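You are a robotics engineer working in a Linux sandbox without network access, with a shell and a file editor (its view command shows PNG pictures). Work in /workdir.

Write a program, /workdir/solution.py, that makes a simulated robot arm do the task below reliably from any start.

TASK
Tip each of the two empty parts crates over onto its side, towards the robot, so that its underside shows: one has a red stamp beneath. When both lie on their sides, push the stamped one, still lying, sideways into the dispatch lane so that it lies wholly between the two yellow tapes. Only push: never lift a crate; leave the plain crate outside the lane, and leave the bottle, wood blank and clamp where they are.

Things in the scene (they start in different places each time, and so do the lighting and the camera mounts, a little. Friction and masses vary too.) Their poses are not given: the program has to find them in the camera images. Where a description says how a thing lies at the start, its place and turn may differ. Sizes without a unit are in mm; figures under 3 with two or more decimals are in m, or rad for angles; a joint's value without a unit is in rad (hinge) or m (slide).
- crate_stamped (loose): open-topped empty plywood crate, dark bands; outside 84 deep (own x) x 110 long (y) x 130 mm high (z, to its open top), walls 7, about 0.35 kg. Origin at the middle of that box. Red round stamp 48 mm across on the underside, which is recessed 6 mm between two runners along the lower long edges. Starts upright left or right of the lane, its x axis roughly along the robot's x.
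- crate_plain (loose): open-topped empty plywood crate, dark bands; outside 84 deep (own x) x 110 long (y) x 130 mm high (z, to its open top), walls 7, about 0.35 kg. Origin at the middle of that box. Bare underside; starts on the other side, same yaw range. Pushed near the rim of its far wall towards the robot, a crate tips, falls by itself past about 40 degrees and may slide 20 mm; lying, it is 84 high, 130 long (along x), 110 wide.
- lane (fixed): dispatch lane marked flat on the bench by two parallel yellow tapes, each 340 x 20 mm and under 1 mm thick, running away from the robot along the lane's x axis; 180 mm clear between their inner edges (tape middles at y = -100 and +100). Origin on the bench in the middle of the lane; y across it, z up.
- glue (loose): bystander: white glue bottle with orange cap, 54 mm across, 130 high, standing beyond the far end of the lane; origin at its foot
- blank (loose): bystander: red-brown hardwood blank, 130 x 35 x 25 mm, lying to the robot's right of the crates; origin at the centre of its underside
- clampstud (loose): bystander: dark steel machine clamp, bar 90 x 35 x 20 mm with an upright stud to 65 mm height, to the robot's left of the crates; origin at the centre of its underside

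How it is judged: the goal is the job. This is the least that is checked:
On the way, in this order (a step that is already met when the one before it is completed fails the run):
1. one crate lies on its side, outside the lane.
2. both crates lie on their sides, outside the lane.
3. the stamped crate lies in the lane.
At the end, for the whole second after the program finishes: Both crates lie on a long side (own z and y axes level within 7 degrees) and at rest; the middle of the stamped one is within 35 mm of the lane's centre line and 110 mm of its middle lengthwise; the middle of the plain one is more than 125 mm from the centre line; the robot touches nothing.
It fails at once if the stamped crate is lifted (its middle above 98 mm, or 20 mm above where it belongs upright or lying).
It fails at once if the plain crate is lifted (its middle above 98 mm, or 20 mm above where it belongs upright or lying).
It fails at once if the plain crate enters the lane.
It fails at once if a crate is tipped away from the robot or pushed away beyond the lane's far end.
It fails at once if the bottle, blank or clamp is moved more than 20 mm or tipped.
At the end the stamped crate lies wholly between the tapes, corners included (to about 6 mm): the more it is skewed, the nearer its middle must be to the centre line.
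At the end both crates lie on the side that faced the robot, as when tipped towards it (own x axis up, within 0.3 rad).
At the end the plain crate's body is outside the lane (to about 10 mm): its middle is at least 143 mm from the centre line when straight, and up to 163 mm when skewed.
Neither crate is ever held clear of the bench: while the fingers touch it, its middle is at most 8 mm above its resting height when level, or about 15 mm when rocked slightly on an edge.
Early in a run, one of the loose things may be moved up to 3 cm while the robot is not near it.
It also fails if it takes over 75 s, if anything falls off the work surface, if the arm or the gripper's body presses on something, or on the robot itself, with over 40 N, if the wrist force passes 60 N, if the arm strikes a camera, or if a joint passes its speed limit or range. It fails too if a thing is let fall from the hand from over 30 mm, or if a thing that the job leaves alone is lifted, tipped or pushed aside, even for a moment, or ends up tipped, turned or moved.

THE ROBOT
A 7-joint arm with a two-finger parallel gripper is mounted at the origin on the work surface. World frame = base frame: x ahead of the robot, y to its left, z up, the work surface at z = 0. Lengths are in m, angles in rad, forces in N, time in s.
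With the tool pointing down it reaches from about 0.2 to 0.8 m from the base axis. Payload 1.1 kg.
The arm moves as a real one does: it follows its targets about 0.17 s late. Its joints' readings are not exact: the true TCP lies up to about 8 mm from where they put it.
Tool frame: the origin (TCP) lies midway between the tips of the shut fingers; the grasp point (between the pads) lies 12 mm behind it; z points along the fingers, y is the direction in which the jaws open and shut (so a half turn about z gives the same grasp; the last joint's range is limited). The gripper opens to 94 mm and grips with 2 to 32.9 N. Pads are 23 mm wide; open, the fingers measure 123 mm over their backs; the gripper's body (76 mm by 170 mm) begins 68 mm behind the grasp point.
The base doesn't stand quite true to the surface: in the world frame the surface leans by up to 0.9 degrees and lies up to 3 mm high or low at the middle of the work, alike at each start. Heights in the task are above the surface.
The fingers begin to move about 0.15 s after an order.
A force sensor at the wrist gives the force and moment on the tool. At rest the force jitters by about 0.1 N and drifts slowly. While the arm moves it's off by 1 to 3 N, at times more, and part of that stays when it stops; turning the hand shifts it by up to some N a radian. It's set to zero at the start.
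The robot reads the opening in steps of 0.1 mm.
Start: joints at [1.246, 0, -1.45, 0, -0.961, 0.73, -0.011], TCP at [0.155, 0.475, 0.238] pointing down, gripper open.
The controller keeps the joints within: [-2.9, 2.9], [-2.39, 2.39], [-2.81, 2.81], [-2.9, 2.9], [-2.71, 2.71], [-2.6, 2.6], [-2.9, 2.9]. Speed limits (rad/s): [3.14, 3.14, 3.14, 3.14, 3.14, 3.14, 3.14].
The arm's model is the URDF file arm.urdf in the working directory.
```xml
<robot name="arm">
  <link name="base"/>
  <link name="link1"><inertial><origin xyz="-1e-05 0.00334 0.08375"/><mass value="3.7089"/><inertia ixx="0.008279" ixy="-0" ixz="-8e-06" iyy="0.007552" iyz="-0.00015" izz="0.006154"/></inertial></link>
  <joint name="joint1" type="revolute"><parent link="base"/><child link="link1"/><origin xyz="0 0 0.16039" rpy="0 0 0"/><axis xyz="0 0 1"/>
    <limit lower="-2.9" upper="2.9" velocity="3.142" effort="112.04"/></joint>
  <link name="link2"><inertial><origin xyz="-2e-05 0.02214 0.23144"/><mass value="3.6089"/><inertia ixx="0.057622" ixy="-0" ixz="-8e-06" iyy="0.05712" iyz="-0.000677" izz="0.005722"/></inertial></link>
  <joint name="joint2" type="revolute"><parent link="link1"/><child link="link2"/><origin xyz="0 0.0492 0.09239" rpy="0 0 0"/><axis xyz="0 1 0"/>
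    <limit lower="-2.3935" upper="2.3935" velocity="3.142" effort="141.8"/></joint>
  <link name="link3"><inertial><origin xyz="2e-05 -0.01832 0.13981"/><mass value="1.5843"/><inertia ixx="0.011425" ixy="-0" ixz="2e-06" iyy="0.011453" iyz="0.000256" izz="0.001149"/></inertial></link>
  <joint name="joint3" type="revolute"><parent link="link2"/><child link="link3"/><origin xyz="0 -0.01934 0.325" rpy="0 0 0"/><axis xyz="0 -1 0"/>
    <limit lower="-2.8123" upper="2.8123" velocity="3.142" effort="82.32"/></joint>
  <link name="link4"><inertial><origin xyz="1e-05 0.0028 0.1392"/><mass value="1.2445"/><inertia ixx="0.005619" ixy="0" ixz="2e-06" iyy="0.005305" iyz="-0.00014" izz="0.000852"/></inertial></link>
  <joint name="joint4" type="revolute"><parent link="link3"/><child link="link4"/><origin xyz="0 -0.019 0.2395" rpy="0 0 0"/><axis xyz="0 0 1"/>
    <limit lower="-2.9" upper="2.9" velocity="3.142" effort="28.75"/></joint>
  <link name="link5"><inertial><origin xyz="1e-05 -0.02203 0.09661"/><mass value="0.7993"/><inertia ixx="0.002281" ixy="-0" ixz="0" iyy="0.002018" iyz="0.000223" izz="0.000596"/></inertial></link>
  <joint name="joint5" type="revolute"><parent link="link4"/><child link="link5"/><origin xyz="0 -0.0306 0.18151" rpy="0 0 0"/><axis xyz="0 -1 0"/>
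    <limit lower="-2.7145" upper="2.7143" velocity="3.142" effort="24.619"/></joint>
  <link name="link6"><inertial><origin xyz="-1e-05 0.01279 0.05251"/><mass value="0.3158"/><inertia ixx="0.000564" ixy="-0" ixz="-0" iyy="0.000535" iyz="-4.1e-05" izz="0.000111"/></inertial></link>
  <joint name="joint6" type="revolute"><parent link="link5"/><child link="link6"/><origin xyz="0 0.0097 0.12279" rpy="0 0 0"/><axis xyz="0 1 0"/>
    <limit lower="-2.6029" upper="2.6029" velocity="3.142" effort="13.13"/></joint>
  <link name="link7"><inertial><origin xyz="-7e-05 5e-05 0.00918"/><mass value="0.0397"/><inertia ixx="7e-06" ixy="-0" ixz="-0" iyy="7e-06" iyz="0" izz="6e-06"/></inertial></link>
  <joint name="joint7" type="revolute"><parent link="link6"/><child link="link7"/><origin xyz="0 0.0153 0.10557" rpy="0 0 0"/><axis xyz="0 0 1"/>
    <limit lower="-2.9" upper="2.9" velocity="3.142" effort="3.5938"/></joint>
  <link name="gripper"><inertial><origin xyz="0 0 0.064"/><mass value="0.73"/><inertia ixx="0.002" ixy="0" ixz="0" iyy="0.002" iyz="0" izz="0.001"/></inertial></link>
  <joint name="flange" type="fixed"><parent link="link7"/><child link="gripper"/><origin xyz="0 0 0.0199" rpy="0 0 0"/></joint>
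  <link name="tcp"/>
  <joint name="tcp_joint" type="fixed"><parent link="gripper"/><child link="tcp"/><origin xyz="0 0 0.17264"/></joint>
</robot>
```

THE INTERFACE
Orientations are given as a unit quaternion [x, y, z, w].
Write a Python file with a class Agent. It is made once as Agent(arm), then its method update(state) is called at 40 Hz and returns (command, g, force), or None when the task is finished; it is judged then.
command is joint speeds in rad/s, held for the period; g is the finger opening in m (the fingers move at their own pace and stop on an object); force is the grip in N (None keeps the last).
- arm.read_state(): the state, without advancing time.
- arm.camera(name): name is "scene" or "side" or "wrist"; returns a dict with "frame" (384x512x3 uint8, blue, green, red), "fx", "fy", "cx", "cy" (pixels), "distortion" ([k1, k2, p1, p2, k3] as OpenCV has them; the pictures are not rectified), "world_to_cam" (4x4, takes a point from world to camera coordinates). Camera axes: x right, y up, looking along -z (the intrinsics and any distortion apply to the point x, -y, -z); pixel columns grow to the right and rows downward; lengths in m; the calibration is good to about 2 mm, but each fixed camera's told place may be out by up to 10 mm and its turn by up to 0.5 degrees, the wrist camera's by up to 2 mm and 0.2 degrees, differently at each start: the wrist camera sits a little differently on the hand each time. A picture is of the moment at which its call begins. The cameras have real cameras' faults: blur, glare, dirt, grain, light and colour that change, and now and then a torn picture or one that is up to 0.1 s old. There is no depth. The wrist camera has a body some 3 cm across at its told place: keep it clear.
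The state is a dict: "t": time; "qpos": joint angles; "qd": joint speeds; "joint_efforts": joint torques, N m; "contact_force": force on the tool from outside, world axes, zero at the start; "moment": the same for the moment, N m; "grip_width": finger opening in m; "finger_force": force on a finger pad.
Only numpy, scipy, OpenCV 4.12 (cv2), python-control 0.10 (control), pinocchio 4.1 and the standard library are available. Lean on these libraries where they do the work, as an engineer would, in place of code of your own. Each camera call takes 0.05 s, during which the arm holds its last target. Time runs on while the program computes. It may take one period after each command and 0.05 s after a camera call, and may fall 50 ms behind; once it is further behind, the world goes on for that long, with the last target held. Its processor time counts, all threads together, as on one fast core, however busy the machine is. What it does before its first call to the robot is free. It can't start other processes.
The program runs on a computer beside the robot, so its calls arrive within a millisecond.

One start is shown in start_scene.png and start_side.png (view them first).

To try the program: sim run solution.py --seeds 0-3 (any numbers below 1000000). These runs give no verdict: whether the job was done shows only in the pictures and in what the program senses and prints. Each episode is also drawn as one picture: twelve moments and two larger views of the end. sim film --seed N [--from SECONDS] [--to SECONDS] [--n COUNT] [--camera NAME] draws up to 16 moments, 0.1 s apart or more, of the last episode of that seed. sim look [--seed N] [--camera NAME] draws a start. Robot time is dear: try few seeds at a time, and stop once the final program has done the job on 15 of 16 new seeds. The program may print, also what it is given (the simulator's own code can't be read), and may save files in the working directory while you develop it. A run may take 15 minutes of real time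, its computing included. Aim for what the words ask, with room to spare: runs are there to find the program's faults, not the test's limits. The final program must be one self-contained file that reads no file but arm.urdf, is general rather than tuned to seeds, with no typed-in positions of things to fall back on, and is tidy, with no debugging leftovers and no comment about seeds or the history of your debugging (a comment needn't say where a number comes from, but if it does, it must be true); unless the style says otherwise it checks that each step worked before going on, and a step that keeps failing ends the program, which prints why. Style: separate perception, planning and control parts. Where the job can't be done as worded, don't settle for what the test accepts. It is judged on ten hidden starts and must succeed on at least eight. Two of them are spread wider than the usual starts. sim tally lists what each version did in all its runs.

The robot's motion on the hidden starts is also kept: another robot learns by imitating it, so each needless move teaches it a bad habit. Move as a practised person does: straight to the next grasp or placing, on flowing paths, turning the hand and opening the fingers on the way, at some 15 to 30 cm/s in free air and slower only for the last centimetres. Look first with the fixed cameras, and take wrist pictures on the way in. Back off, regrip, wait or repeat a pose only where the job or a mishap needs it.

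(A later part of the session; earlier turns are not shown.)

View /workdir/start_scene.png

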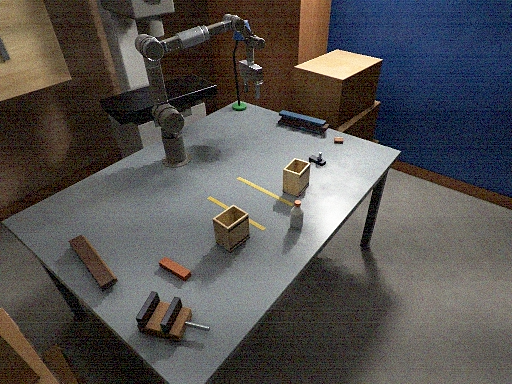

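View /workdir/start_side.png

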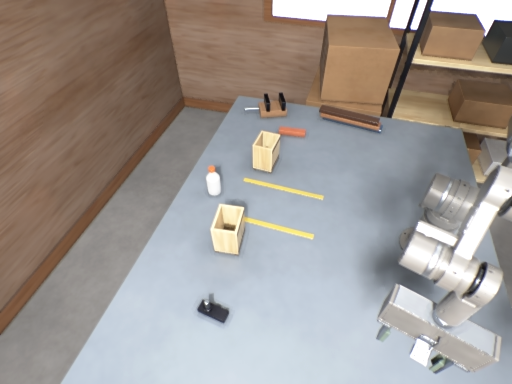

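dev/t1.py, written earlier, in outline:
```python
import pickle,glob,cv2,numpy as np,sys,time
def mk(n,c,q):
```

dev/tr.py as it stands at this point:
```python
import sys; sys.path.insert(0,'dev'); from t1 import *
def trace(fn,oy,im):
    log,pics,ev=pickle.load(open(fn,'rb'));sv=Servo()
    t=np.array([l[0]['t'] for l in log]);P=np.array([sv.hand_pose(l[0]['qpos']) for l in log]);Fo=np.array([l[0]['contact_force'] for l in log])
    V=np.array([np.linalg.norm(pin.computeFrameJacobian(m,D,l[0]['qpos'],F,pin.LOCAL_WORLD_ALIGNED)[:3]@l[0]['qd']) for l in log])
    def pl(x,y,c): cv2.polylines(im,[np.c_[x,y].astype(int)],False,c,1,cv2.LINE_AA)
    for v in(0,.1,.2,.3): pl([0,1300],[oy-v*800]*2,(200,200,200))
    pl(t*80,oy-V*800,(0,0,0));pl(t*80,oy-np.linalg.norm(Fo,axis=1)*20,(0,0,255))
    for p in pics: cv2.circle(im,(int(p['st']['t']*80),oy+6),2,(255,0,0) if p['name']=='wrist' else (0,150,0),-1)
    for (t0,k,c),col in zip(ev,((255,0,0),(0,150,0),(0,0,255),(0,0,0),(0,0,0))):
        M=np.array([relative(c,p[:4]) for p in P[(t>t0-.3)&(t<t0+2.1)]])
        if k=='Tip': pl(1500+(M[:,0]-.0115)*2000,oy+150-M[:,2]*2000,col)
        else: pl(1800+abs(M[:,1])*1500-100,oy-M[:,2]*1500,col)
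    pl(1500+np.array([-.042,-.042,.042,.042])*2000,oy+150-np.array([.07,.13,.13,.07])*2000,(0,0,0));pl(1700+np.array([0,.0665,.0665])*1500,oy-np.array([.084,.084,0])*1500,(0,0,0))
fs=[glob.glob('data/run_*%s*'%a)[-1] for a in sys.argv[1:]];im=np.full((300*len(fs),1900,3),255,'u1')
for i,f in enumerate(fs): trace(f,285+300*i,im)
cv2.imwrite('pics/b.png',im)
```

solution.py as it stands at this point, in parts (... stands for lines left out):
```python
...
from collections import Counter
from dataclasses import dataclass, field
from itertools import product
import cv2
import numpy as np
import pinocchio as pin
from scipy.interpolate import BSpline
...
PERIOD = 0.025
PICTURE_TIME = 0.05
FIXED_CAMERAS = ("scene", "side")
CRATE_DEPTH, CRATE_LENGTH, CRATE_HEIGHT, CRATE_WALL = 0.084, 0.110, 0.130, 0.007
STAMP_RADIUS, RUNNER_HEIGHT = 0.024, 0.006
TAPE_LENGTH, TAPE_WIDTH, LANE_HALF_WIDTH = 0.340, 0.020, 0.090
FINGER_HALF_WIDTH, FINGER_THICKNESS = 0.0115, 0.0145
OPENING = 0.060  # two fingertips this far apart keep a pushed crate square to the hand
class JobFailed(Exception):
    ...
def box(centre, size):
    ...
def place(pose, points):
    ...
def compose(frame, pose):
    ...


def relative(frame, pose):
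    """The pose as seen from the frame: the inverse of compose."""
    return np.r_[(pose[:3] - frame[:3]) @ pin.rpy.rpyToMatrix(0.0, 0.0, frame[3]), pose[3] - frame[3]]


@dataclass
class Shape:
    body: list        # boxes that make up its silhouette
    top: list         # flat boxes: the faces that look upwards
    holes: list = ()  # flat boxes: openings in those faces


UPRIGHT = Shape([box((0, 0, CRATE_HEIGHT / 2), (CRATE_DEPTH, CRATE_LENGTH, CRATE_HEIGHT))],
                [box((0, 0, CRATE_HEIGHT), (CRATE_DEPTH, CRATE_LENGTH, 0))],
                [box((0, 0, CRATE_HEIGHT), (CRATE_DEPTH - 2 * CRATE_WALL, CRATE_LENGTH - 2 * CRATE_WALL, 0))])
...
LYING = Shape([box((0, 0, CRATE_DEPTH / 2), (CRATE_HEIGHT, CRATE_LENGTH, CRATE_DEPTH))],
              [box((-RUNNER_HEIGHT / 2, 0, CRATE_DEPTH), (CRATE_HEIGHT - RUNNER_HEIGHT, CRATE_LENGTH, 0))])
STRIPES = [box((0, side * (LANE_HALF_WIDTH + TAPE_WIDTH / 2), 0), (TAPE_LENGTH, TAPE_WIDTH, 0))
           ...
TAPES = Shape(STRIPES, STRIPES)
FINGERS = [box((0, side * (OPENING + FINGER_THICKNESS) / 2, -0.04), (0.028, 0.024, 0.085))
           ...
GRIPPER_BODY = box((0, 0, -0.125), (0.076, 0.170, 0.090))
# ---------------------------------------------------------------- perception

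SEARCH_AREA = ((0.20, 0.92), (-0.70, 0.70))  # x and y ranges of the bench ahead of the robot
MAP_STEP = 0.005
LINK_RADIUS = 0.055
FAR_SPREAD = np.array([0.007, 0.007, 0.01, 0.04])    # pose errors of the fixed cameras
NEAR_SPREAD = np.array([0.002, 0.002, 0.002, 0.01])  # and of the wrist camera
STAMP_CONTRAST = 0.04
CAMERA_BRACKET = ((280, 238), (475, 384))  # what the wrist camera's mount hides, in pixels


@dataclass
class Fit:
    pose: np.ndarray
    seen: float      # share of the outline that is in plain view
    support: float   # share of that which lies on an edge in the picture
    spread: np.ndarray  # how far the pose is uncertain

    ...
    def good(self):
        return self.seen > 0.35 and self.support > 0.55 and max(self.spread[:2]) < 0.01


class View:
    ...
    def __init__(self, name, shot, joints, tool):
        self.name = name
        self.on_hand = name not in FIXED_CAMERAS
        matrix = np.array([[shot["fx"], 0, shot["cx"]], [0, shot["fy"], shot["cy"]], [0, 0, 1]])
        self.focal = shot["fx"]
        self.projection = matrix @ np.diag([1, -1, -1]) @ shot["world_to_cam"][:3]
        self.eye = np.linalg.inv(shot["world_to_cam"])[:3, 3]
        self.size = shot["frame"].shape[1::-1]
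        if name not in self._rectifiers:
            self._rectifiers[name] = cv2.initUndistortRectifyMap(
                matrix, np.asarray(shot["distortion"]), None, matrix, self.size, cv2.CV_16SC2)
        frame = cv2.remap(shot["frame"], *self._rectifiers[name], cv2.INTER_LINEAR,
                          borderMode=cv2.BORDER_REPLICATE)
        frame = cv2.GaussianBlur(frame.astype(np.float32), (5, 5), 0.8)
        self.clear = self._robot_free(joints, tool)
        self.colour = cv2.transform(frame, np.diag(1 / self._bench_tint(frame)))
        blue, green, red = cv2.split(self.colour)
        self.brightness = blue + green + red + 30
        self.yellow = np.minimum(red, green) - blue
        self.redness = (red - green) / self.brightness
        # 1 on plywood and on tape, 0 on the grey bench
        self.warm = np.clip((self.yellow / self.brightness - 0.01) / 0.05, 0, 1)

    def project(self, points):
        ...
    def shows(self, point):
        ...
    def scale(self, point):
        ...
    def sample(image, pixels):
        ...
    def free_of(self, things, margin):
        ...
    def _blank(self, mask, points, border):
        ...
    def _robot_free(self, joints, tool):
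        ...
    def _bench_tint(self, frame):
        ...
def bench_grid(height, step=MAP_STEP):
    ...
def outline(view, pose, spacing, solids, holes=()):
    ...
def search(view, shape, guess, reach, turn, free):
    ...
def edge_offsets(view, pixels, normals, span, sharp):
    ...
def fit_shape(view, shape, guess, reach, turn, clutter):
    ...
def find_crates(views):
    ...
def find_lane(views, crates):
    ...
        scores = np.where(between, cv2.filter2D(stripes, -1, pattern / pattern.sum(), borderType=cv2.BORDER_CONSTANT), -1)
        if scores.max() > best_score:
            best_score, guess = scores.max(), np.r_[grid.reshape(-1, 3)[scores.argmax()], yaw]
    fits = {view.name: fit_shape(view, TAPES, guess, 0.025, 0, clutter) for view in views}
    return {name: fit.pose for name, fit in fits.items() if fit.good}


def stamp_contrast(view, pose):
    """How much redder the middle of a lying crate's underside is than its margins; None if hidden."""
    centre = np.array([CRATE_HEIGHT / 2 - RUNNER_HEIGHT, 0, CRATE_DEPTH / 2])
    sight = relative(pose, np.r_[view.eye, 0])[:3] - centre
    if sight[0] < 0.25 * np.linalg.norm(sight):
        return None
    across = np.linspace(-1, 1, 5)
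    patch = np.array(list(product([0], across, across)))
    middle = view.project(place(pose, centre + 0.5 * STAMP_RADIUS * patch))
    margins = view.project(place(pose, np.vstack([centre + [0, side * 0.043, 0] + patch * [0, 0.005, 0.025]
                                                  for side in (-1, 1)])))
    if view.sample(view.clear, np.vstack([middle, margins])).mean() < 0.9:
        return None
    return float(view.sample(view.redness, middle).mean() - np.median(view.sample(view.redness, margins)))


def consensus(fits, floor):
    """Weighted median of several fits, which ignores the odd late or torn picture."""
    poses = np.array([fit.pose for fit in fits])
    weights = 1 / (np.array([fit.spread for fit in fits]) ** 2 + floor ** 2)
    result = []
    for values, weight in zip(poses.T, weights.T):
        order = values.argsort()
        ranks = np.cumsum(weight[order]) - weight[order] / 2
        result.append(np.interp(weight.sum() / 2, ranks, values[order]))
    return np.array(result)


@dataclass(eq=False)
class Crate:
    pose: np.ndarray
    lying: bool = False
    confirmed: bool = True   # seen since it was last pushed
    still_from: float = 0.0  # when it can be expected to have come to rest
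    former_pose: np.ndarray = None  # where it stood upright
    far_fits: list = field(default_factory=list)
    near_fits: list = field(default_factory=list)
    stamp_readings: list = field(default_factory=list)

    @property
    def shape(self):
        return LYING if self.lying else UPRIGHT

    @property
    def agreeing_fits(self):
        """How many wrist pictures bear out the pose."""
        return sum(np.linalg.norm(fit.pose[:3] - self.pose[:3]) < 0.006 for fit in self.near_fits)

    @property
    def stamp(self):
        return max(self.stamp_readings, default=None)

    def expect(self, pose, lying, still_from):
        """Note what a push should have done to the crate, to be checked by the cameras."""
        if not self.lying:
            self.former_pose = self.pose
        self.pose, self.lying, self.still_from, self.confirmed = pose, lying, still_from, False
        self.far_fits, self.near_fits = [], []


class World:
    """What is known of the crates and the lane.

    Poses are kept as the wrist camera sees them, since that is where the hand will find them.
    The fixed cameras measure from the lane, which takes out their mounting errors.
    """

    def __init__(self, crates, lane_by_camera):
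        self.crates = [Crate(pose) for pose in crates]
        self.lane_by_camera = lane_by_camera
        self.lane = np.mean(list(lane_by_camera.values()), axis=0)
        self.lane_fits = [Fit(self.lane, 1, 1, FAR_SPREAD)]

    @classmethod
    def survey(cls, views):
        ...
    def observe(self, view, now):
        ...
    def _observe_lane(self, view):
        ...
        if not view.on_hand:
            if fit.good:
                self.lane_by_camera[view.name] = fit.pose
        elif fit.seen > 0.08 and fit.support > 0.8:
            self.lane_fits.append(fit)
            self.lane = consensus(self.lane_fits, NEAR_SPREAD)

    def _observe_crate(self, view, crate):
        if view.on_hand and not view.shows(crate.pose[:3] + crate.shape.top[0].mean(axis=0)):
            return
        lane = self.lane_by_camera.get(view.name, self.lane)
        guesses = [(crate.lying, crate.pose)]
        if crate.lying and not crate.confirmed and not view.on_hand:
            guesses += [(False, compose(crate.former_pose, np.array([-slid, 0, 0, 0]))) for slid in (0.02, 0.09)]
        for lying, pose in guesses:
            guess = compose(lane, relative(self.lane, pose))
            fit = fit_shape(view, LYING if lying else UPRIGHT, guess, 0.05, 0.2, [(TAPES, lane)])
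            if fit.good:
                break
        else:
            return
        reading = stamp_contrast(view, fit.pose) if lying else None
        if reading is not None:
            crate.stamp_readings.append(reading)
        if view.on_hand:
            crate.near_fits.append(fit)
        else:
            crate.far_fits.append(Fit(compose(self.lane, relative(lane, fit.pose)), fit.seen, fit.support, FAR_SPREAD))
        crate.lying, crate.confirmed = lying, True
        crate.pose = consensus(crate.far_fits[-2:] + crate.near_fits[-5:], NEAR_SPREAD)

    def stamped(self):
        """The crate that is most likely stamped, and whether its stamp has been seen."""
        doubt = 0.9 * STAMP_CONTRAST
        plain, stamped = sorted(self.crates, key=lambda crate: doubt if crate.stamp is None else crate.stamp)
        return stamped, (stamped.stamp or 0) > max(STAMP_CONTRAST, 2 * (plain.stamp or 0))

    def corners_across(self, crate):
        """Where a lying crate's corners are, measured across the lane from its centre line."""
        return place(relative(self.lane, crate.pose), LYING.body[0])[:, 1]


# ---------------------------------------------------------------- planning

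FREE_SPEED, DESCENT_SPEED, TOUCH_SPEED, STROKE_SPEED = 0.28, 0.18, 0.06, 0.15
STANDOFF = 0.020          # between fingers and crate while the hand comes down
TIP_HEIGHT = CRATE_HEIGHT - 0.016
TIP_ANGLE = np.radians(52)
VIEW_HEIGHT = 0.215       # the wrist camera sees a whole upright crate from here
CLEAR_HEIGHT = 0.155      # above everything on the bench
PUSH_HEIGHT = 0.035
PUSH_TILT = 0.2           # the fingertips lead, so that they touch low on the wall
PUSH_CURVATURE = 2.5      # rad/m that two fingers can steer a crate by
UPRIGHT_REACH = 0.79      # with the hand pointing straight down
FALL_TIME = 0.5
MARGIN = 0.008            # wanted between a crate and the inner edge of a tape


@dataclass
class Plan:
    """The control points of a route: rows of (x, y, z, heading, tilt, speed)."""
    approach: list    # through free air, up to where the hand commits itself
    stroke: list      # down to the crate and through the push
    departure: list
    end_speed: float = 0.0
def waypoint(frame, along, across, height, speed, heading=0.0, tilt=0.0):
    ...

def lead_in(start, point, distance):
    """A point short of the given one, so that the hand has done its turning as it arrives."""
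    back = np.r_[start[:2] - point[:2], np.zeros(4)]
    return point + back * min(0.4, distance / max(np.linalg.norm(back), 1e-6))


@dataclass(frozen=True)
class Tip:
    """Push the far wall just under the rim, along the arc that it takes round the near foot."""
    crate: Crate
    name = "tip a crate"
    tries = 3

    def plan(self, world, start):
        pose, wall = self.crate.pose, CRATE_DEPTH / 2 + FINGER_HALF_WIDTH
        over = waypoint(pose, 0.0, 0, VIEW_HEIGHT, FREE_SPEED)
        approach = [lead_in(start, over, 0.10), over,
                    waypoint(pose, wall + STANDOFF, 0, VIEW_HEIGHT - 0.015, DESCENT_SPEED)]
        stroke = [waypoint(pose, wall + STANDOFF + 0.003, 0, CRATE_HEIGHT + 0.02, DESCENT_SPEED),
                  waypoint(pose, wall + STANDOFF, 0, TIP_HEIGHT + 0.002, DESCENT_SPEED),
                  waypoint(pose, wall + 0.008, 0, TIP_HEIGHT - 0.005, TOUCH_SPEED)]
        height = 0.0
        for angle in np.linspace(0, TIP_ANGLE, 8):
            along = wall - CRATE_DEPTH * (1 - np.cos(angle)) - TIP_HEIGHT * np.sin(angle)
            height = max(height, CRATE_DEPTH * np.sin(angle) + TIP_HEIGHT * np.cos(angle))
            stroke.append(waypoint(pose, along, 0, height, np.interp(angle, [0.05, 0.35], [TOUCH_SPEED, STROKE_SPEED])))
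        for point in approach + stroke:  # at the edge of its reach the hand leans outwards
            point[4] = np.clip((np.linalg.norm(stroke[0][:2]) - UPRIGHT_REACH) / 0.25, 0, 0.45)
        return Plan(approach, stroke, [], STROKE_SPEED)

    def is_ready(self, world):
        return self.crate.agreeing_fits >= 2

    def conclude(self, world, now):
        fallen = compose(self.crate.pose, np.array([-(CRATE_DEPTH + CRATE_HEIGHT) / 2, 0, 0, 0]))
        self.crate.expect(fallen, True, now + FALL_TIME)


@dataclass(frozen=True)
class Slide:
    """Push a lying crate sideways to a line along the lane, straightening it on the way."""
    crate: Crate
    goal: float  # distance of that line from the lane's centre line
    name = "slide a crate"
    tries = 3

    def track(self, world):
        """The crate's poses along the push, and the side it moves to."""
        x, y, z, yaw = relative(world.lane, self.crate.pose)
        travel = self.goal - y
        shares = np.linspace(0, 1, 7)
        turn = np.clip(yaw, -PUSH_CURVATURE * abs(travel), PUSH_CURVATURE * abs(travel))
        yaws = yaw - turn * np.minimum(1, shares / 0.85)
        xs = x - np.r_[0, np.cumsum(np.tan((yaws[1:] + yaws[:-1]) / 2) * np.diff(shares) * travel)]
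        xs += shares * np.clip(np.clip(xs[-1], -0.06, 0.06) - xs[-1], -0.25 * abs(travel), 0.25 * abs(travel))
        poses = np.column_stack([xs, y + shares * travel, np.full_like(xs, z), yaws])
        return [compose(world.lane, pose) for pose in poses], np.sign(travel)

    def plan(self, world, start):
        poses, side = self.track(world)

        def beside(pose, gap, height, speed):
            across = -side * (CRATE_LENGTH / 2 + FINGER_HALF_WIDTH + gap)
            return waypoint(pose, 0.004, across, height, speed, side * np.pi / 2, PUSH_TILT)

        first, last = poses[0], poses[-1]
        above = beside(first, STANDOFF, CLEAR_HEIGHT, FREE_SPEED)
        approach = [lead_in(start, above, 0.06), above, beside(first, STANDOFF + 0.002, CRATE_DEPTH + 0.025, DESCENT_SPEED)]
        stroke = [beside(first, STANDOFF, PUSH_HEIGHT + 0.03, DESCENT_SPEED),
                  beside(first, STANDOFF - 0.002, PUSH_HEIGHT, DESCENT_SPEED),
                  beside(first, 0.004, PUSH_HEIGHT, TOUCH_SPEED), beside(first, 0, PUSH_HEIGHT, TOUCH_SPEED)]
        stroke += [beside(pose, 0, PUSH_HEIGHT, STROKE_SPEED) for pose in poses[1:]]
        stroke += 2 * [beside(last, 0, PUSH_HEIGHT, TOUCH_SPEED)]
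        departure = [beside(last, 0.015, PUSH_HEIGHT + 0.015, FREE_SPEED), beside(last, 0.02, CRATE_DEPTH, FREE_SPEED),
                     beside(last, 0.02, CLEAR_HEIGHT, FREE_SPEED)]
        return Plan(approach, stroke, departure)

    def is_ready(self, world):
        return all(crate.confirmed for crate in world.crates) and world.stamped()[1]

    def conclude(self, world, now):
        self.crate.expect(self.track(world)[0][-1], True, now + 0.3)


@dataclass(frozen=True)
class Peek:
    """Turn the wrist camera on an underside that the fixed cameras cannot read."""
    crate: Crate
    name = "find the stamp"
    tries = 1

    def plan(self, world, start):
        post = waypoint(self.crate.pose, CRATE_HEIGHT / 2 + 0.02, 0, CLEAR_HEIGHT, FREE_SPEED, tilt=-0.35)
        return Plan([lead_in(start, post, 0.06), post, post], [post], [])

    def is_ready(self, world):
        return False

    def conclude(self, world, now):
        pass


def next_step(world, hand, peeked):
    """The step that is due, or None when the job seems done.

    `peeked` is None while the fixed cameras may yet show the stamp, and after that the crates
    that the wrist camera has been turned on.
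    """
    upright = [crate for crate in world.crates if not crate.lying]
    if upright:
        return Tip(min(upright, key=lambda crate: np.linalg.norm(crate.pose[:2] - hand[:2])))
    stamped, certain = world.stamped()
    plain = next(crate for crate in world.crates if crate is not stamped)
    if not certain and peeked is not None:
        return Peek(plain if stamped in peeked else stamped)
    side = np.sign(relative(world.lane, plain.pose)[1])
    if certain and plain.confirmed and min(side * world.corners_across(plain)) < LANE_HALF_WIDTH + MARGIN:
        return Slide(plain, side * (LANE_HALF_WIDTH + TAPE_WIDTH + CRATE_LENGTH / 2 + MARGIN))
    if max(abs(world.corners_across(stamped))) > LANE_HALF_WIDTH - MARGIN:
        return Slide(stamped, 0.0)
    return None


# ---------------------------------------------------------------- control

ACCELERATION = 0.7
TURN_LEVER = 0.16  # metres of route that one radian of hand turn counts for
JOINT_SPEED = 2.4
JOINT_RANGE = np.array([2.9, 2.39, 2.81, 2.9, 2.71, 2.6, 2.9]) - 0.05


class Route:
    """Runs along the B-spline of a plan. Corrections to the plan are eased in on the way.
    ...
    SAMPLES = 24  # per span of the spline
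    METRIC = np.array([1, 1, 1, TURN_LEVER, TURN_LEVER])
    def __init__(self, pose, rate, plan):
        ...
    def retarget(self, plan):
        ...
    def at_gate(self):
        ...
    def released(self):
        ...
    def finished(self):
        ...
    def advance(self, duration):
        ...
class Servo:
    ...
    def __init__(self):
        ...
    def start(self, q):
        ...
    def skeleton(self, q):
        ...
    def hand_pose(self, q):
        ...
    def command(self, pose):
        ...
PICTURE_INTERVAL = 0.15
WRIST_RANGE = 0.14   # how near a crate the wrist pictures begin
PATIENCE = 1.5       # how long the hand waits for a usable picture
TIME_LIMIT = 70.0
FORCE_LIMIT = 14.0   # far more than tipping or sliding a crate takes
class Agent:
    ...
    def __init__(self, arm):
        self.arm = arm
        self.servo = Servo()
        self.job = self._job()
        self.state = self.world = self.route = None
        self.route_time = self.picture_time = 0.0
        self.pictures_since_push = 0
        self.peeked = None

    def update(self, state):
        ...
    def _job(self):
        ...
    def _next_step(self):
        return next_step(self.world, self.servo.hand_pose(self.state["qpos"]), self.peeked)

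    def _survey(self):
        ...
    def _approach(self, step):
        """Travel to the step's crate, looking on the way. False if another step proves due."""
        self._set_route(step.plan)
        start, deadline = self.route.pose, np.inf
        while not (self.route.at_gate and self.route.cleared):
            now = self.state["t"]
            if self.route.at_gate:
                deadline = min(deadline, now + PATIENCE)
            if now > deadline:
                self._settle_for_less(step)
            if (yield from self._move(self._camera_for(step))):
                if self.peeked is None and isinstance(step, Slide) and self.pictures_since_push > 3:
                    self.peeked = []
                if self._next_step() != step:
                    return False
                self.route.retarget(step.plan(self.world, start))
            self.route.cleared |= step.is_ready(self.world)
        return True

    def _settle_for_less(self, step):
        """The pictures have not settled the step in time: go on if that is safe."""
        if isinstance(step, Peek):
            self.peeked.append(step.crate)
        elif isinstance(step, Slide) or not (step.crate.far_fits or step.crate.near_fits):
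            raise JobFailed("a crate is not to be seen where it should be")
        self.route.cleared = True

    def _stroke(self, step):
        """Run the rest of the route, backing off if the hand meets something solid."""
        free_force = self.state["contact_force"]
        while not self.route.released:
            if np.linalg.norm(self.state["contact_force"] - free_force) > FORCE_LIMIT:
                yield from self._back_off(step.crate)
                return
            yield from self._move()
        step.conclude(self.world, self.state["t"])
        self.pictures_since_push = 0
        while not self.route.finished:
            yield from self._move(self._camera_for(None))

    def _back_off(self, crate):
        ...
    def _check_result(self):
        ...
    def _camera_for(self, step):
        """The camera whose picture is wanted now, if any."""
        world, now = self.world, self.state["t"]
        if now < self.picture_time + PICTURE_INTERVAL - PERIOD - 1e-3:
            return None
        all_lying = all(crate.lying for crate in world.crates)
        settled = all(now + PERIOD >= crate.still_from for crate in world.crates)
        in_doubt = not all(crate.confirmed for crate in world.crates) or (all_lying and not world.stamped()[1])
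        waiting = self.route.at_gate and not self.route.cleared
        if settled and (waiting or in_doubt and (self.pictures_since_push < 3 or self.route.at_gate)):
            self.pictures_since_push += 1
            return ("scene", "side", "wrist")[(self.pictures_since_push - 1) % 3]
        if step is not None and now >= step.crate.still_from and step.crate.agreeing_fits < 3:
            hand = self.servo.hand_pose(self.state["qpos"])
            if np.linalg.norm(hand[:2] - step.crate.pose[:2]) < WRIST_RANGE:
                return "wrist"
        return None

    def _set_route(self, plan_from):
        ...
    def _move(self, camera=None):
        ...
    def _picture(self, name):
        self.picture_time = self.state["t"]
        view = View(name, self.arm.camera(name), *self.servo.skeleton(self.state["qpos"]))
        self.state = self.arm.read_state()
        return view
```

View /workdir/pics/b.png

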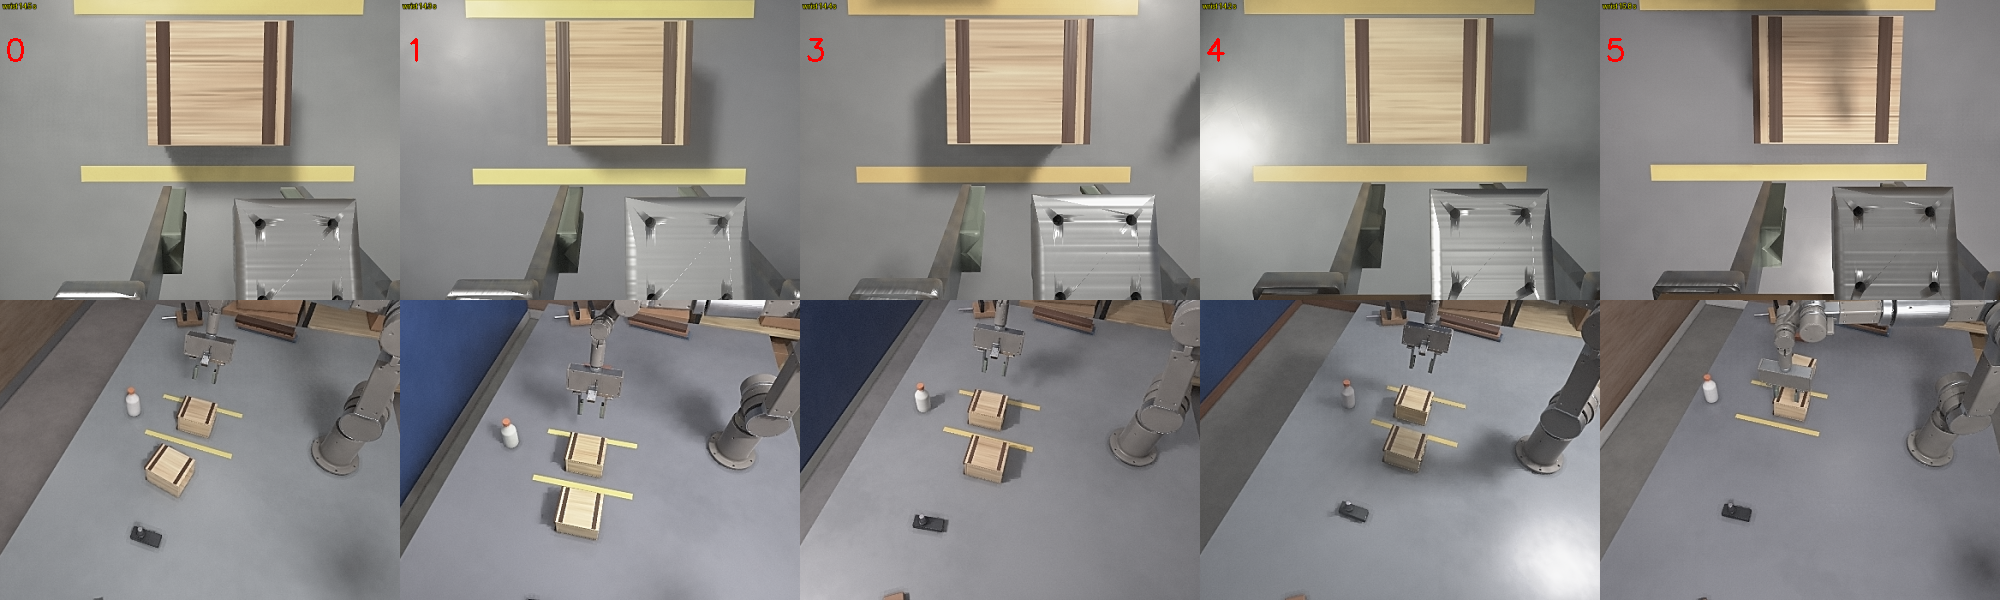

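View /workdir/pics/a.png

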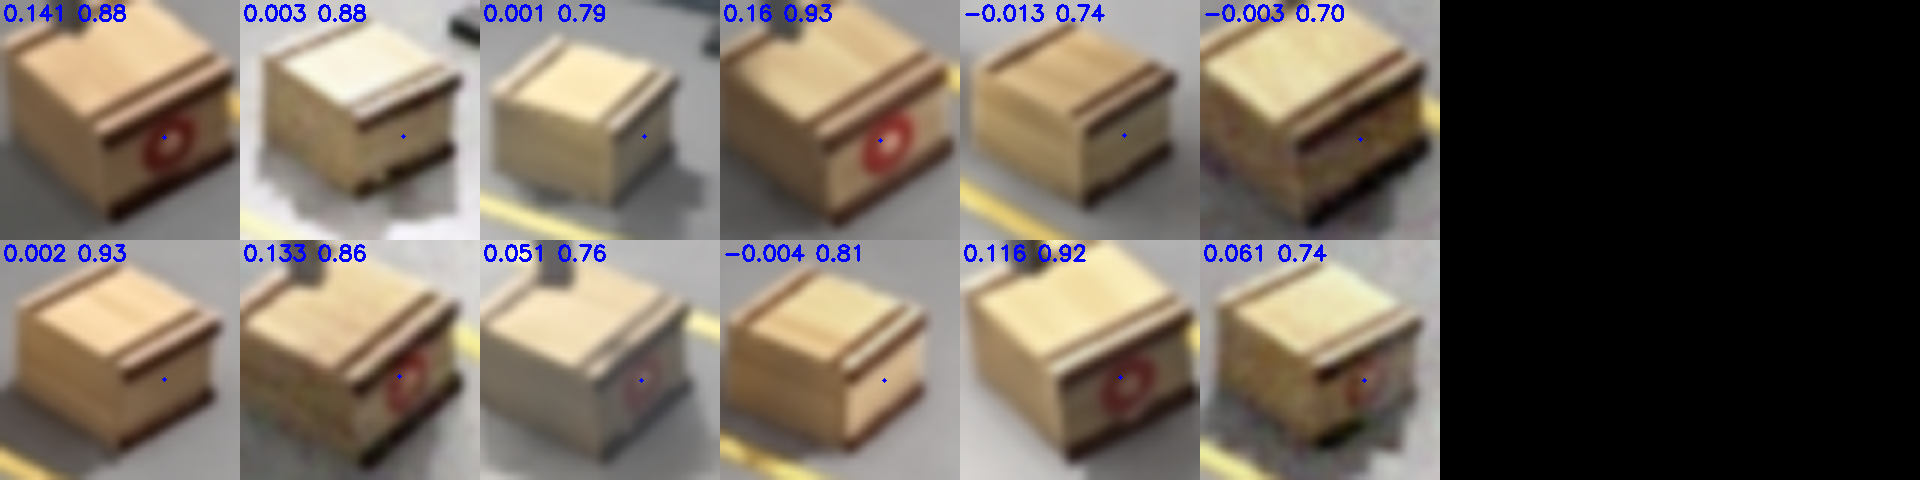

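```bash
cd /workdir; cat > dev/neg.py <<'E'
import sys; sys.path.insert(0,'dev'); from t1 import *
for fn in sorted(glob.glob('data/run_*')):
    log,pics,ev=pickle.load(open(fn,'rb'))
    vs=[mk(p['name'],p['shot'],p['st']['qpos']) for p in pics[:2]];w=World.survey(vs);pos=[];neg=[];ln=[]
    for v in vs:
        lane=w.lane_by_camera.get(v.name,w.lane);f=fit_shape(v,TAPES,lane,.025,0,[(UPRIGHT,c.pose) for c in w.crates]);ln.append(f.support)
        for c in w.crates:
            pos.append(fit_shape(v,UPRIGHT,c.pose,.05,.2,[(TAPES,lane)]).support)
            neg+=[max(fit_shape(v,LYING,compose(c.pose,np.array([-d,0,0,0])),.05,.2,[(TAPES,lane)]).support for d in(.107,.07))]
    print(fn[9:19],'up',np.round(pos,2),'false lying',np.round(neg,2),'lane',np.round(ln,2),end=' ')
    p=[p for p in pics if p['name']=='scene' and p['crates'] and all(c[1] for c in p['crates'])][0]
    v=mk('scene',p['shot'],p['st']['qpos']);lane=p['lanes'].get('scene',p['lane'])
    for pose,ly,cf,sf in p['crates']:
        g=compose(lane,relative(p['lane'],pose));f=fit_shape(v,LYING,g,.05,.2,[(TAPES,lane)]);u=fit_shape(v,UPRIGHT,compose(g,np.array([.02,0,0,0])),.05,.2,[(TAPES,lane)])
        a=np.linspace(0,6.28,16,endpoint=False);c=np.array([.059,0,.042]);ring=np.c_[0*a,np.cos(a),np.sin(a)]
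        mid=v.sample(v.colour,v.project(place(f.pose,c+np.vstack([ring*.011,ring*.017])))).mean(0)
        mar=v.sample(v.colour,v.project(place(f.pose,np.array([c+[0,s*y,z] for s in(-1,1) for y in(.038,.043,.048) for z in np.linspace(-.02,.02,5)])))).mean(0)
        h=lambda k:(k[2]-2*k[1]+k[0])/(k.sum()+30);r=lambda k:(k[2]-k[1])/(k.sum()+30);hu=lambda k:(k[2]-k[1])/(abs(k[2]-k[0])+.03*k.sum())
        print('| ly %.2f fu %.2f  r %.3f h %.3f hue %.2f'%(f.support,u.support,r(mid)-r(mar),h(mid)-h(mar),hu(mid)-hu(mar)),end='')
    print()
E
python3 dev/neg.py; python3 dev/tr.py 215727 215709
```

View /workdir/pics/b.png

```text
215609_732 up [0.92 0.95 0.84 0.79] false lying [0.6  0.52 0.33 0.31] lane [1. 1.] | ly 0.88 fu 0.56  r 0.136 h 0.176 hue 0.31| ly 0.93 fu 0.57  r -0.000 h -0.000 hue -0.00
215708_085 up [0.74 0.83 0.88 0.98] false lying [0.48 0.57 0.32 0.38] lane [1. 1.] | ly 0.88 fu 0.40  r 0.005 h 0.004 hue 0.02| ly 0.86 fu 0.61  r 0.114 h 0.140 hue 0.31
215709_975 up [0.93 0.79 0.77 1.  ] false lying [0.39 0.5  0.5  0.39] lane [1. 1.] | ly 0.79 fu 0.46  r 0.001 h -0.002 hue -0.00| ly 0.76 fu 0.51  r 0.052 h 0.074 hue 0.47
215724_848 up [0.96 0.98 0.92 0.9 ] false lying [0.5  0.42 0.28 0.29] lane [1. 1.] | ly 0.93 fu 0.58  r 0.151 h 0.186 hue 0.37| ly 0.81 fu 0.76  r -0.002 h -0.006 hue -0.02
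215726_809 up [0.81 0.76 0.84 0.98] false lying [0.44 0.56 0.54 0.47] lane [1. 1.] | ly 0.74 fu 0.55  r -0.006 h -0.003 hue -0.02| ly 0.92 fu 0.51  r 0.105 h 0.146 hue 0.36
215727_884 up [0.94 0.89 1.   0.84] false lying [0.6  0.57 0.35 0.32] lane [0.99 1.  ] | ly 0.70 fu 0.42  r -0.002 h 0.014 hue 0.03| ly 0.74 fu 0.36  r 0.062 h 0.073 hue 0.22
```

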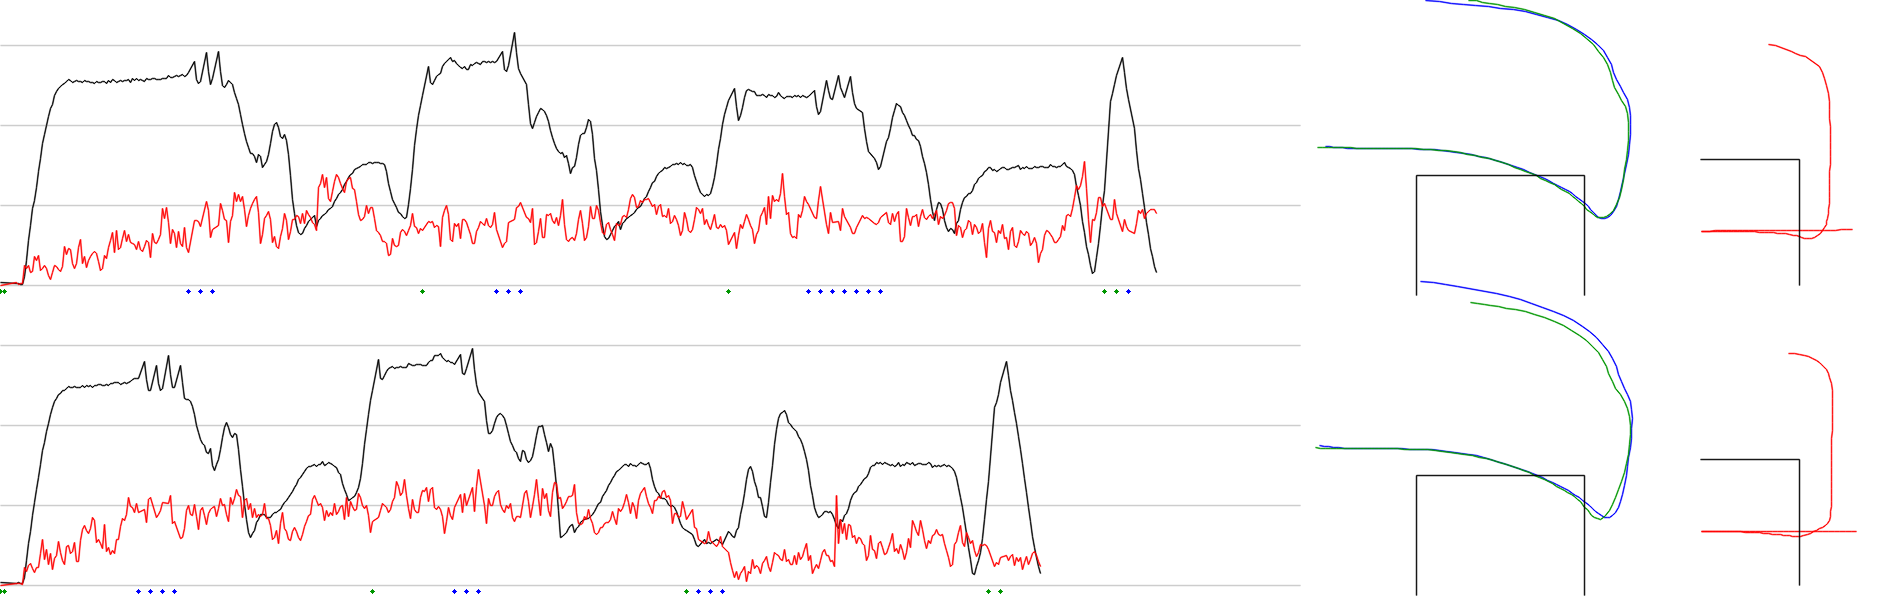

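```bash
cd /workdir; python3 - <<'E'
s=open('solution.py').read()
def rep(a,b):
    global s
    assert s.count(a)==1,a
    s=s.replace(a,b)
def between(a,b,new):
    global s
    i=s.index(a);j=s.index(b,i);s=s[:i]+new+s[j:]
rep("self.support > 0.55","self.support > 0.65")
rep("STAMP_CONTRAST = 0.04","STAMP_CONTRAST = 0.11")
rep("        self.redness = (red - green) / self.brightness\n","")
between("def stamp_contrast","def consensus",'''def stamp_contrast(view, pose):
    """How much redder in hue the middle of a lying crate's underside is than its margins.

    None if the underside is turned away or hidden.
    """
    centre = np.array([CRATE_HEIGHT / 2 - RUNNER_HEIGHT, 0, CRATE_DEPTH / 2])
    sight = relative(pose, np.r_[view.eye, 0])[:3] - centre
    angles = np.linspace(0, 2 * np.pi, 16, endpoint=False)
    circle = STAMP_RADIUS * np.column_stack([np.zeros_like(angles), np.cos(angles), np.sin(angles)])
    middle = np.vstack([0.45 * circle, 0.7 * circle])
    margins = np.array(list(product([0], [-0.046, -0.04, 0.04, 0.046], np.linspace(-0.02, 0.02, 5))))
    patches = [view.project(place(pose, centre + points)) for points in (middle, margins)]
    if sight[0] < 0.25 * np.linalg.norm(sight) or view.sample(view.clear, np.vstack(patches)).mean() < 0.9:
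        return None
    blue, green, red = np.array([view.sample(view.colour, patch).mean(axis=0) for patch in patches]).T
    hues = (red - green) / (np.abs(red - blue) + 0.03 * (blue + green + red) + 1)
    return float(hues[0] - hues[1])


''')
between("@dataclass(eq=False)","class World",'''@dataclass(eq=False)
class Crate:
    pose: np.ndarray
    lying: bool = False
    confirmed: bool = True         # seen since it was last pushed
    still_from: float = 0.0        # when it can be expected to have come to rest
    stood_at: np.ndarray = None    # its upright pose, while it is not known to have fallen
    far_fits: list = field(default_factory=list)
    near_fits: list = field(default_factory=list)
    stamp_readings: list = field(default_factory=list)
    far_looks: int = 0             # fixed-camera pictures taken of it lying
    peeked: bool = False           # the wrist camera has been turned on its underside

    @property
    def shape(self):
        return LYING if self.lying else UPRIGHT

    @property
    def lying_pose(self):
        """Where it lies, or will lie once tipped."""
        fall = 0 if self.lying else (CRATE_DEPTH + CRATE_HEIGHT) / 2
        return compose(self.pose, np.array([-fall, 0, 0, 0]))

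    @property
    def agreeing_fits(self):
        """How many wrist pictures bear out the pose."""
        return sum(np.linalg.norm(fit.pose[:3] - self.pose[:3]) < 0.006 for fit in self.near_fits)

    @property
    def stamp(self):
        return np.median(self.stamp_readings) if self.stamp_readings else None

    def expect(self, pose, lying, still_from):
        """Note what a push should have done to the crate, to be checked by the cameras."""
        self.stood_at = self.pose if lying and not self.lying else None
        self.pose, self.lying, self.still_from, self.confirmed = pose, lying, still_from, False
        self.far_fits, self.near_fits = [], []


''')
between("    def _observe_crate","        reading = ",'''    def _observe_crate(self, view, crate):
        if view.on_hand and not view.shows(crate.pose[:3] + crate.shape.top[0].mean(axis=0)):
            return
        crate.far_looks += crate.lying and not view.on_hand
        lane = self.lane_by_camera.get(view.name, self.lane)

        def fit_near(shape, pose):
            return fit_shape(view, shape, compose(lane, relative(self.lane, pose)), 0.05, 0.2, [(TAPES, lane)])

        lying, fit = crate.lying, fit_near(crate.shape, crate.pose)
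        if crate.stood_at is not None and not view.on_hand:
            standing = fit_near(UPRIGHT, compose(crate.stood_at, np.array([-0.02, 0, 0, 0])))
            if standing.good and standing.support > fit.support:
                lying, fit = False, standing
        if not fit.good:
            return
''')
rep("crate.lying, crate.confirmed = lying, True","crate.lying, crate.confirmed, crate.stood_at = lying, True, None")
between("    def corners_across","# ------",'''    def side_of(self, crate):
        return np.sign(relative(self.lane, crate.pose)[1])

    def extent_across(self, crate):
        """Nearest and farthest that the crate, lying, reaches out from the lane's centre line."""
        corners = self.side_of(crate) * place(relative(self.lane, crate.lying_pose), LYING.body[0])[:, 1]
        return corners.min(), np.abs(corners).max()


''')
between("CLEAR_HEIGHT = 0.155","@dataclass\nclass Plan",'''CLEAR_HEIGHT = 0.155      # above everything on the bench
UPRIGHT_REACH = 0.79      # with the hand pointing straight down
FALL_TIME = 0.5
PUSH_HEIGHT = 0.035
PUSH_CURVATURE = 2.5      # rad/m that two fingers can steer a crate by
INSIDE_LIMIT = LANE_HALF_WIDTH - 0.008   # farthest from the centre line for a corner in the lane
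OUTSIDE_LIMIT = LANE_HALF_WIDTH + 0.004  # nearest to it for a corner outside


''')
rep('''        fallen = compose(self.crate.pose, np.array([-(CRATE_DEPTH + CRATE_HEIGHT) / 2, 0, 0, 0]))
        self.crate.expect(fallen, True, now + FALL_TIME)''','''        self.crate.expect(self.crate.lying_pose, True, now + FALL_TIME)''')
between("@dataclass(frozen=True)\nclass Slide","# ---------------------------------------------------------------- control",'''@dataclass(frozen=True)
class Slide:
    """Push a crate sideways to the lane's centre line, or clear of the tape, straightening it on the way."""
    crate: Crate
    inwards: bool
    name = "slide a crate into place"
    tries = 3

    def track(self, world):
        """The crate's poses along the push, and the side it moves to."""
        x, y, z, yaw = relative(world.lane, self.crate.pose)
        overlap = max(LANE_HALF_WIDTH + TAPE_WIDTH - world.extent_across(self.crate)[0], 0.01)
        travel = -y if self.inwards else np.sign(y) * overlap
        shares = np.linspace(0, 1, 7)
        turn = np.clip(yaw, -PUSH_CURVATURE * abs(travel), PUSH_CURVATURE * abs(travel))
        yaws = yaw - turn * np.minimum(1, shares / 0.85)
        xs = x - np.r_[0, np.cumsum(np.tan((yaws[1:] + yaws[:-1]) / 2) * np.diff(shares) * travel)]
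        if self.inwards:  # slant the push if the crate would end near an end of the lane
            slack = (TAPE_LENGTH - CRATE_HEIGHT) / 4
            xs += shares * np.clip(np.clip(xs[-1], -slack, slack) - xs[-1], -abs(travel) / 4, abs(travel) / 4)
        poses = np.column_stack([xs, y + shares * travel, np.full_like(xs, z), yaws])
        return [compose(world.lane, pose) for pose in poses], np.sign(travel)

    def plan(self, world, start):
        poses, side = self.track(world)
        # The fingertips lead, so that they touch low and the gripper's body stays off the top edge.
        top, tilt = (CRATE_DEPTH, 0.2) if self.crate.lying else (CRATE_HEIGHT, 0.45)

        def beside(pose, gap, height, speed):
            across = -side * (CRATE_LENGTH / 2 + FINGER_HALF_WIDTH + gap)
            return waypoint(pose, 0, across, height, speed, side * np.pi / 2, tilt)

        first, last = poses[0], poses[-1]
        above = beside(first, STANDOFF, max(CLEAR_HEIGHT, top + 0.05), FREE_SPEED)
        approach = [lead_in(start, above, 0.06), above, beside(first, STANDOFF + 0.002, top + 0.025, DESCENT_SPEED)]
        stroke = [beside(first, STANDOFF, (top + PUSH_HEIGHT) / 2, DESCENT_SPEED),
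                  beside(first, STANDOFF - 0.002, PUSH_HEIGHT, DESCENT_SPEED),
                  beside(first, 0.004, PUSH_HEIGHT, TOUCH_SPEED), beside(first, 0, PUSH_HEIGHT, TOUCH_SPEED)]
        stroke += [beside(pose, 0, PUSH_HEIGHT, STROKE_SPEED) for pose in poses[1:]]
        stroke += 2 * [beside(last, 0, PUSH_HEIGHT, TOUCH_SPEED)]
        departure = [beside(last, 0.015, PUSH_HEIGHT + 0.01, FREE_SPEED), beside(last, STANDOFF, top, FREE_SPEED),
                     beside(last, STANDOFF, top + 0.05, FREE_SPEED)]
        return Plan(approach, stroke, departure)

    def is_ready(self, world):
        if not self.crate.lying:
            return self.crate.agreeing_fits >= 2
        return all(crate.confirmed for crate in world.crates) and world.stamped()[1]

    def conclude(self, world, now):
        self.crate.expect(self.track(world)[0][-1], self.crate.lying, now + 0.4)


@dataclass(frozen=True)
class Peek:
    """Turn the wrist camera on an underside that the fixed cameras cannot read."""
    crate: Crate
    name = "find the stamp"
    tries = 1

    def plan(self, world, start):
        post = waypoint(self.crate.pose, CRATE_HEIGHT / 2 - 0.01, 0, CLEAR_HEIGHT, FREE_SPEED, tilt=-0.35)
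        return Plan([lead_in(start, post, 0.06), post, post], [post], [])

    def is_ready(self, world):
        return False

    def conclude(self, world, now):
        self.crate.peeked = True


def next_step(world, hand):
    """The step that is due, or None when the job seems done."""
    upright = [crate for crate in world.crates if not crate.lying]
    if upright:
        crate = min(upright, key=lambda crate: np.linalg.norm(crate.pose[:2] - hand[:2]))
        would_fall_into_lane = world.extent_across(crate)[0] < OUTSIDE_LIMIT
        return Slide(crate, inwards=False) if would_fall_into_lane else Tip(crate)
    stamped, certain = world.stamped()
    plain = next(crate for crate in world.crates if crate is not stamped)
    if not certain and min(crate.far_looks for crate in world.crates) > 2:
        return Peek(plain if stamped.peeked else stamped)
    if certain and plain.confirmed and world.extent_across(plain)[0] < OUTSIDE_LIMIT - 0.004:
        return Slide(plain, inwards=False)
    if world.extent_across(stamped)[1] > INSIDE_LIMIT:
        return Slide(stamped, inwards=True)
    return None


''')
rep("OUTSIDE_LIMIT - 0.004:","LANE_HALF_WIDTH:")
rep("        self.peeked = None\n","")
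rep('self.state["qpos"]), self.peeked)','self.state["qpos"]))')
rep('''                if self.peeked is None and isinstance(step, Slide) and self.pictures_since_push > 3:
                    self.peeked = []
''','')
between("    def _settle_for_less","    def _stroke",'''    def _settle_for_less(self, step):
        """The pictures have not settled the step in time: go on if the crate has been seen at all."""
        seen = step.crate.far_fits or step.crate.near_fits
        if not isinstance(step, Peek) and (step.crate.lying or not seen):
            raise JobFailed("a crate is not to be seen where it should be")
        self.route.cleared = True

''')
rep('''            if np.linalg.norm(hand[:2] - step.crate.pose[:2]) < WRIST_RANGE:
''','''            offset = relative(hand[:4], step.crate.pose)[:2]
            if np.linalg.norm(offset) < WRIST_RANGE and offset[0] > -0.06:
''')
open('solution.py','w').write(s)
E
cat > dev/neg2.py <<'E'
import sys; sys.path.insert(0,'dev'); from t1 import *
L2=Shape([box((-.003,0,.042),(.124,.11,.084))],LYING.top)
for fn in sorted(glob.glob('data/run_*')):
    log,pics,ev=pickle.load(open(fn,'rb'));o=[]
    for p in pics[2:]:
        if p['name']=='wrist':continue
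        v=mk(p['name'],p['shot'],p['st']['qpos']);lane=p['lanes'].get(p['name'],p['lane'])
        for pose,ly,cf,sf in p['crates']:
            if not ly: continue
            g=compose(lane,relative(p['lane'],pose));f=fit_shape(v,LYING,g,.05,.2,[(TAPES,lane)]);f2=fit_shape(v,L2,g,.05,.2,[(TAPES,lane)]);u=fit_shape(v,UPRIGHT,compose(g,np.array([.087,0,0,0])),.05,.2,[(TAPES,lane)])
            r=stamp_contrast(v,f.pose);o.append('%s %.2f/%.2f/%.2f %s'%(p['name'][:2],f.support,f2.support,u.support,r and round(r,2)))
    print(' | '.join(o))
E
python3 dev/neg2.py
```

```text
sc 0.97/1.00/0.34 0.01 | sc 0.88/0.90/0.30 0.31 | sc 0.93/1.00/0.46 -0.0 | sc 1.00/1.00/0.62 None | sc 0.92/1.00/0.43 0.0 | si 0.87/1.00/0.53 None | si 0.62/0.96/0.54 None | sc 1.00/1.00/0.61 0.28 | sc 0.94/1.00/0.43 -0.0 | si 0.93/0.98/0.40 None | si 0.65/0.96/0.54 None
sc 0.89/0.92/0.54 -0.04 | sc 0.88/0.88/0.43 0.02 | sc 0.86/0.86/0.49 0.31 | sc 0.79/0.88/0.56 -0.01 | sc 0.71/0.70/1.00 0.28 | si 0.71/1.00/0.58 None | si 0.94/1.00/0.47 None
sc 0.80/0.83/0.64 0.0 | sc 0.79/0.79/0.43 -0.0 | sc 0.76/0.93/0.37 0.46 | sc 0.77/0.78/0.34 -0.02 | sc 0.45/0.29/0.39 None | si 1.00/0.77/0.61 None | si 1.00/1.00/0.44 None
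sc 0.87/1.00/0.53 -0.02 | sc 0.93/1.00/0.33 0.37 | sc 0.81/0.95/0.42 -0.02 | sc 0.87/0.88/0.60 0.26 | sc 0.84/0.97/0.57 -0.02 | si 1.00/1.00/0.43 None | si 1.00/1.00/0.29 None
sc 0.95/1.00/0.53 -0.02 | sc 0.74/0.88/0.60 -0.02 | sc 0.92/0.97/0.36 0.36 | sc 0.81/0.98/0.51 -0.02 | sc 1.00/1.00/0.56 None | si 0.92/0.94/0.49 None | si 0.96/0.98/0.40 None
sc 0.67/0.80/0.56 0.24 | sc 0.70/0.85/0.35 0.02 | sc 0.74/0.85/0.56 0.22 | sc 0.62/0.68/0.33 0.1 | sc 0.74/0.92/0.59 None | si 0.83/0.82/0.17 None | si 1.00/1.00/0.67 None
```

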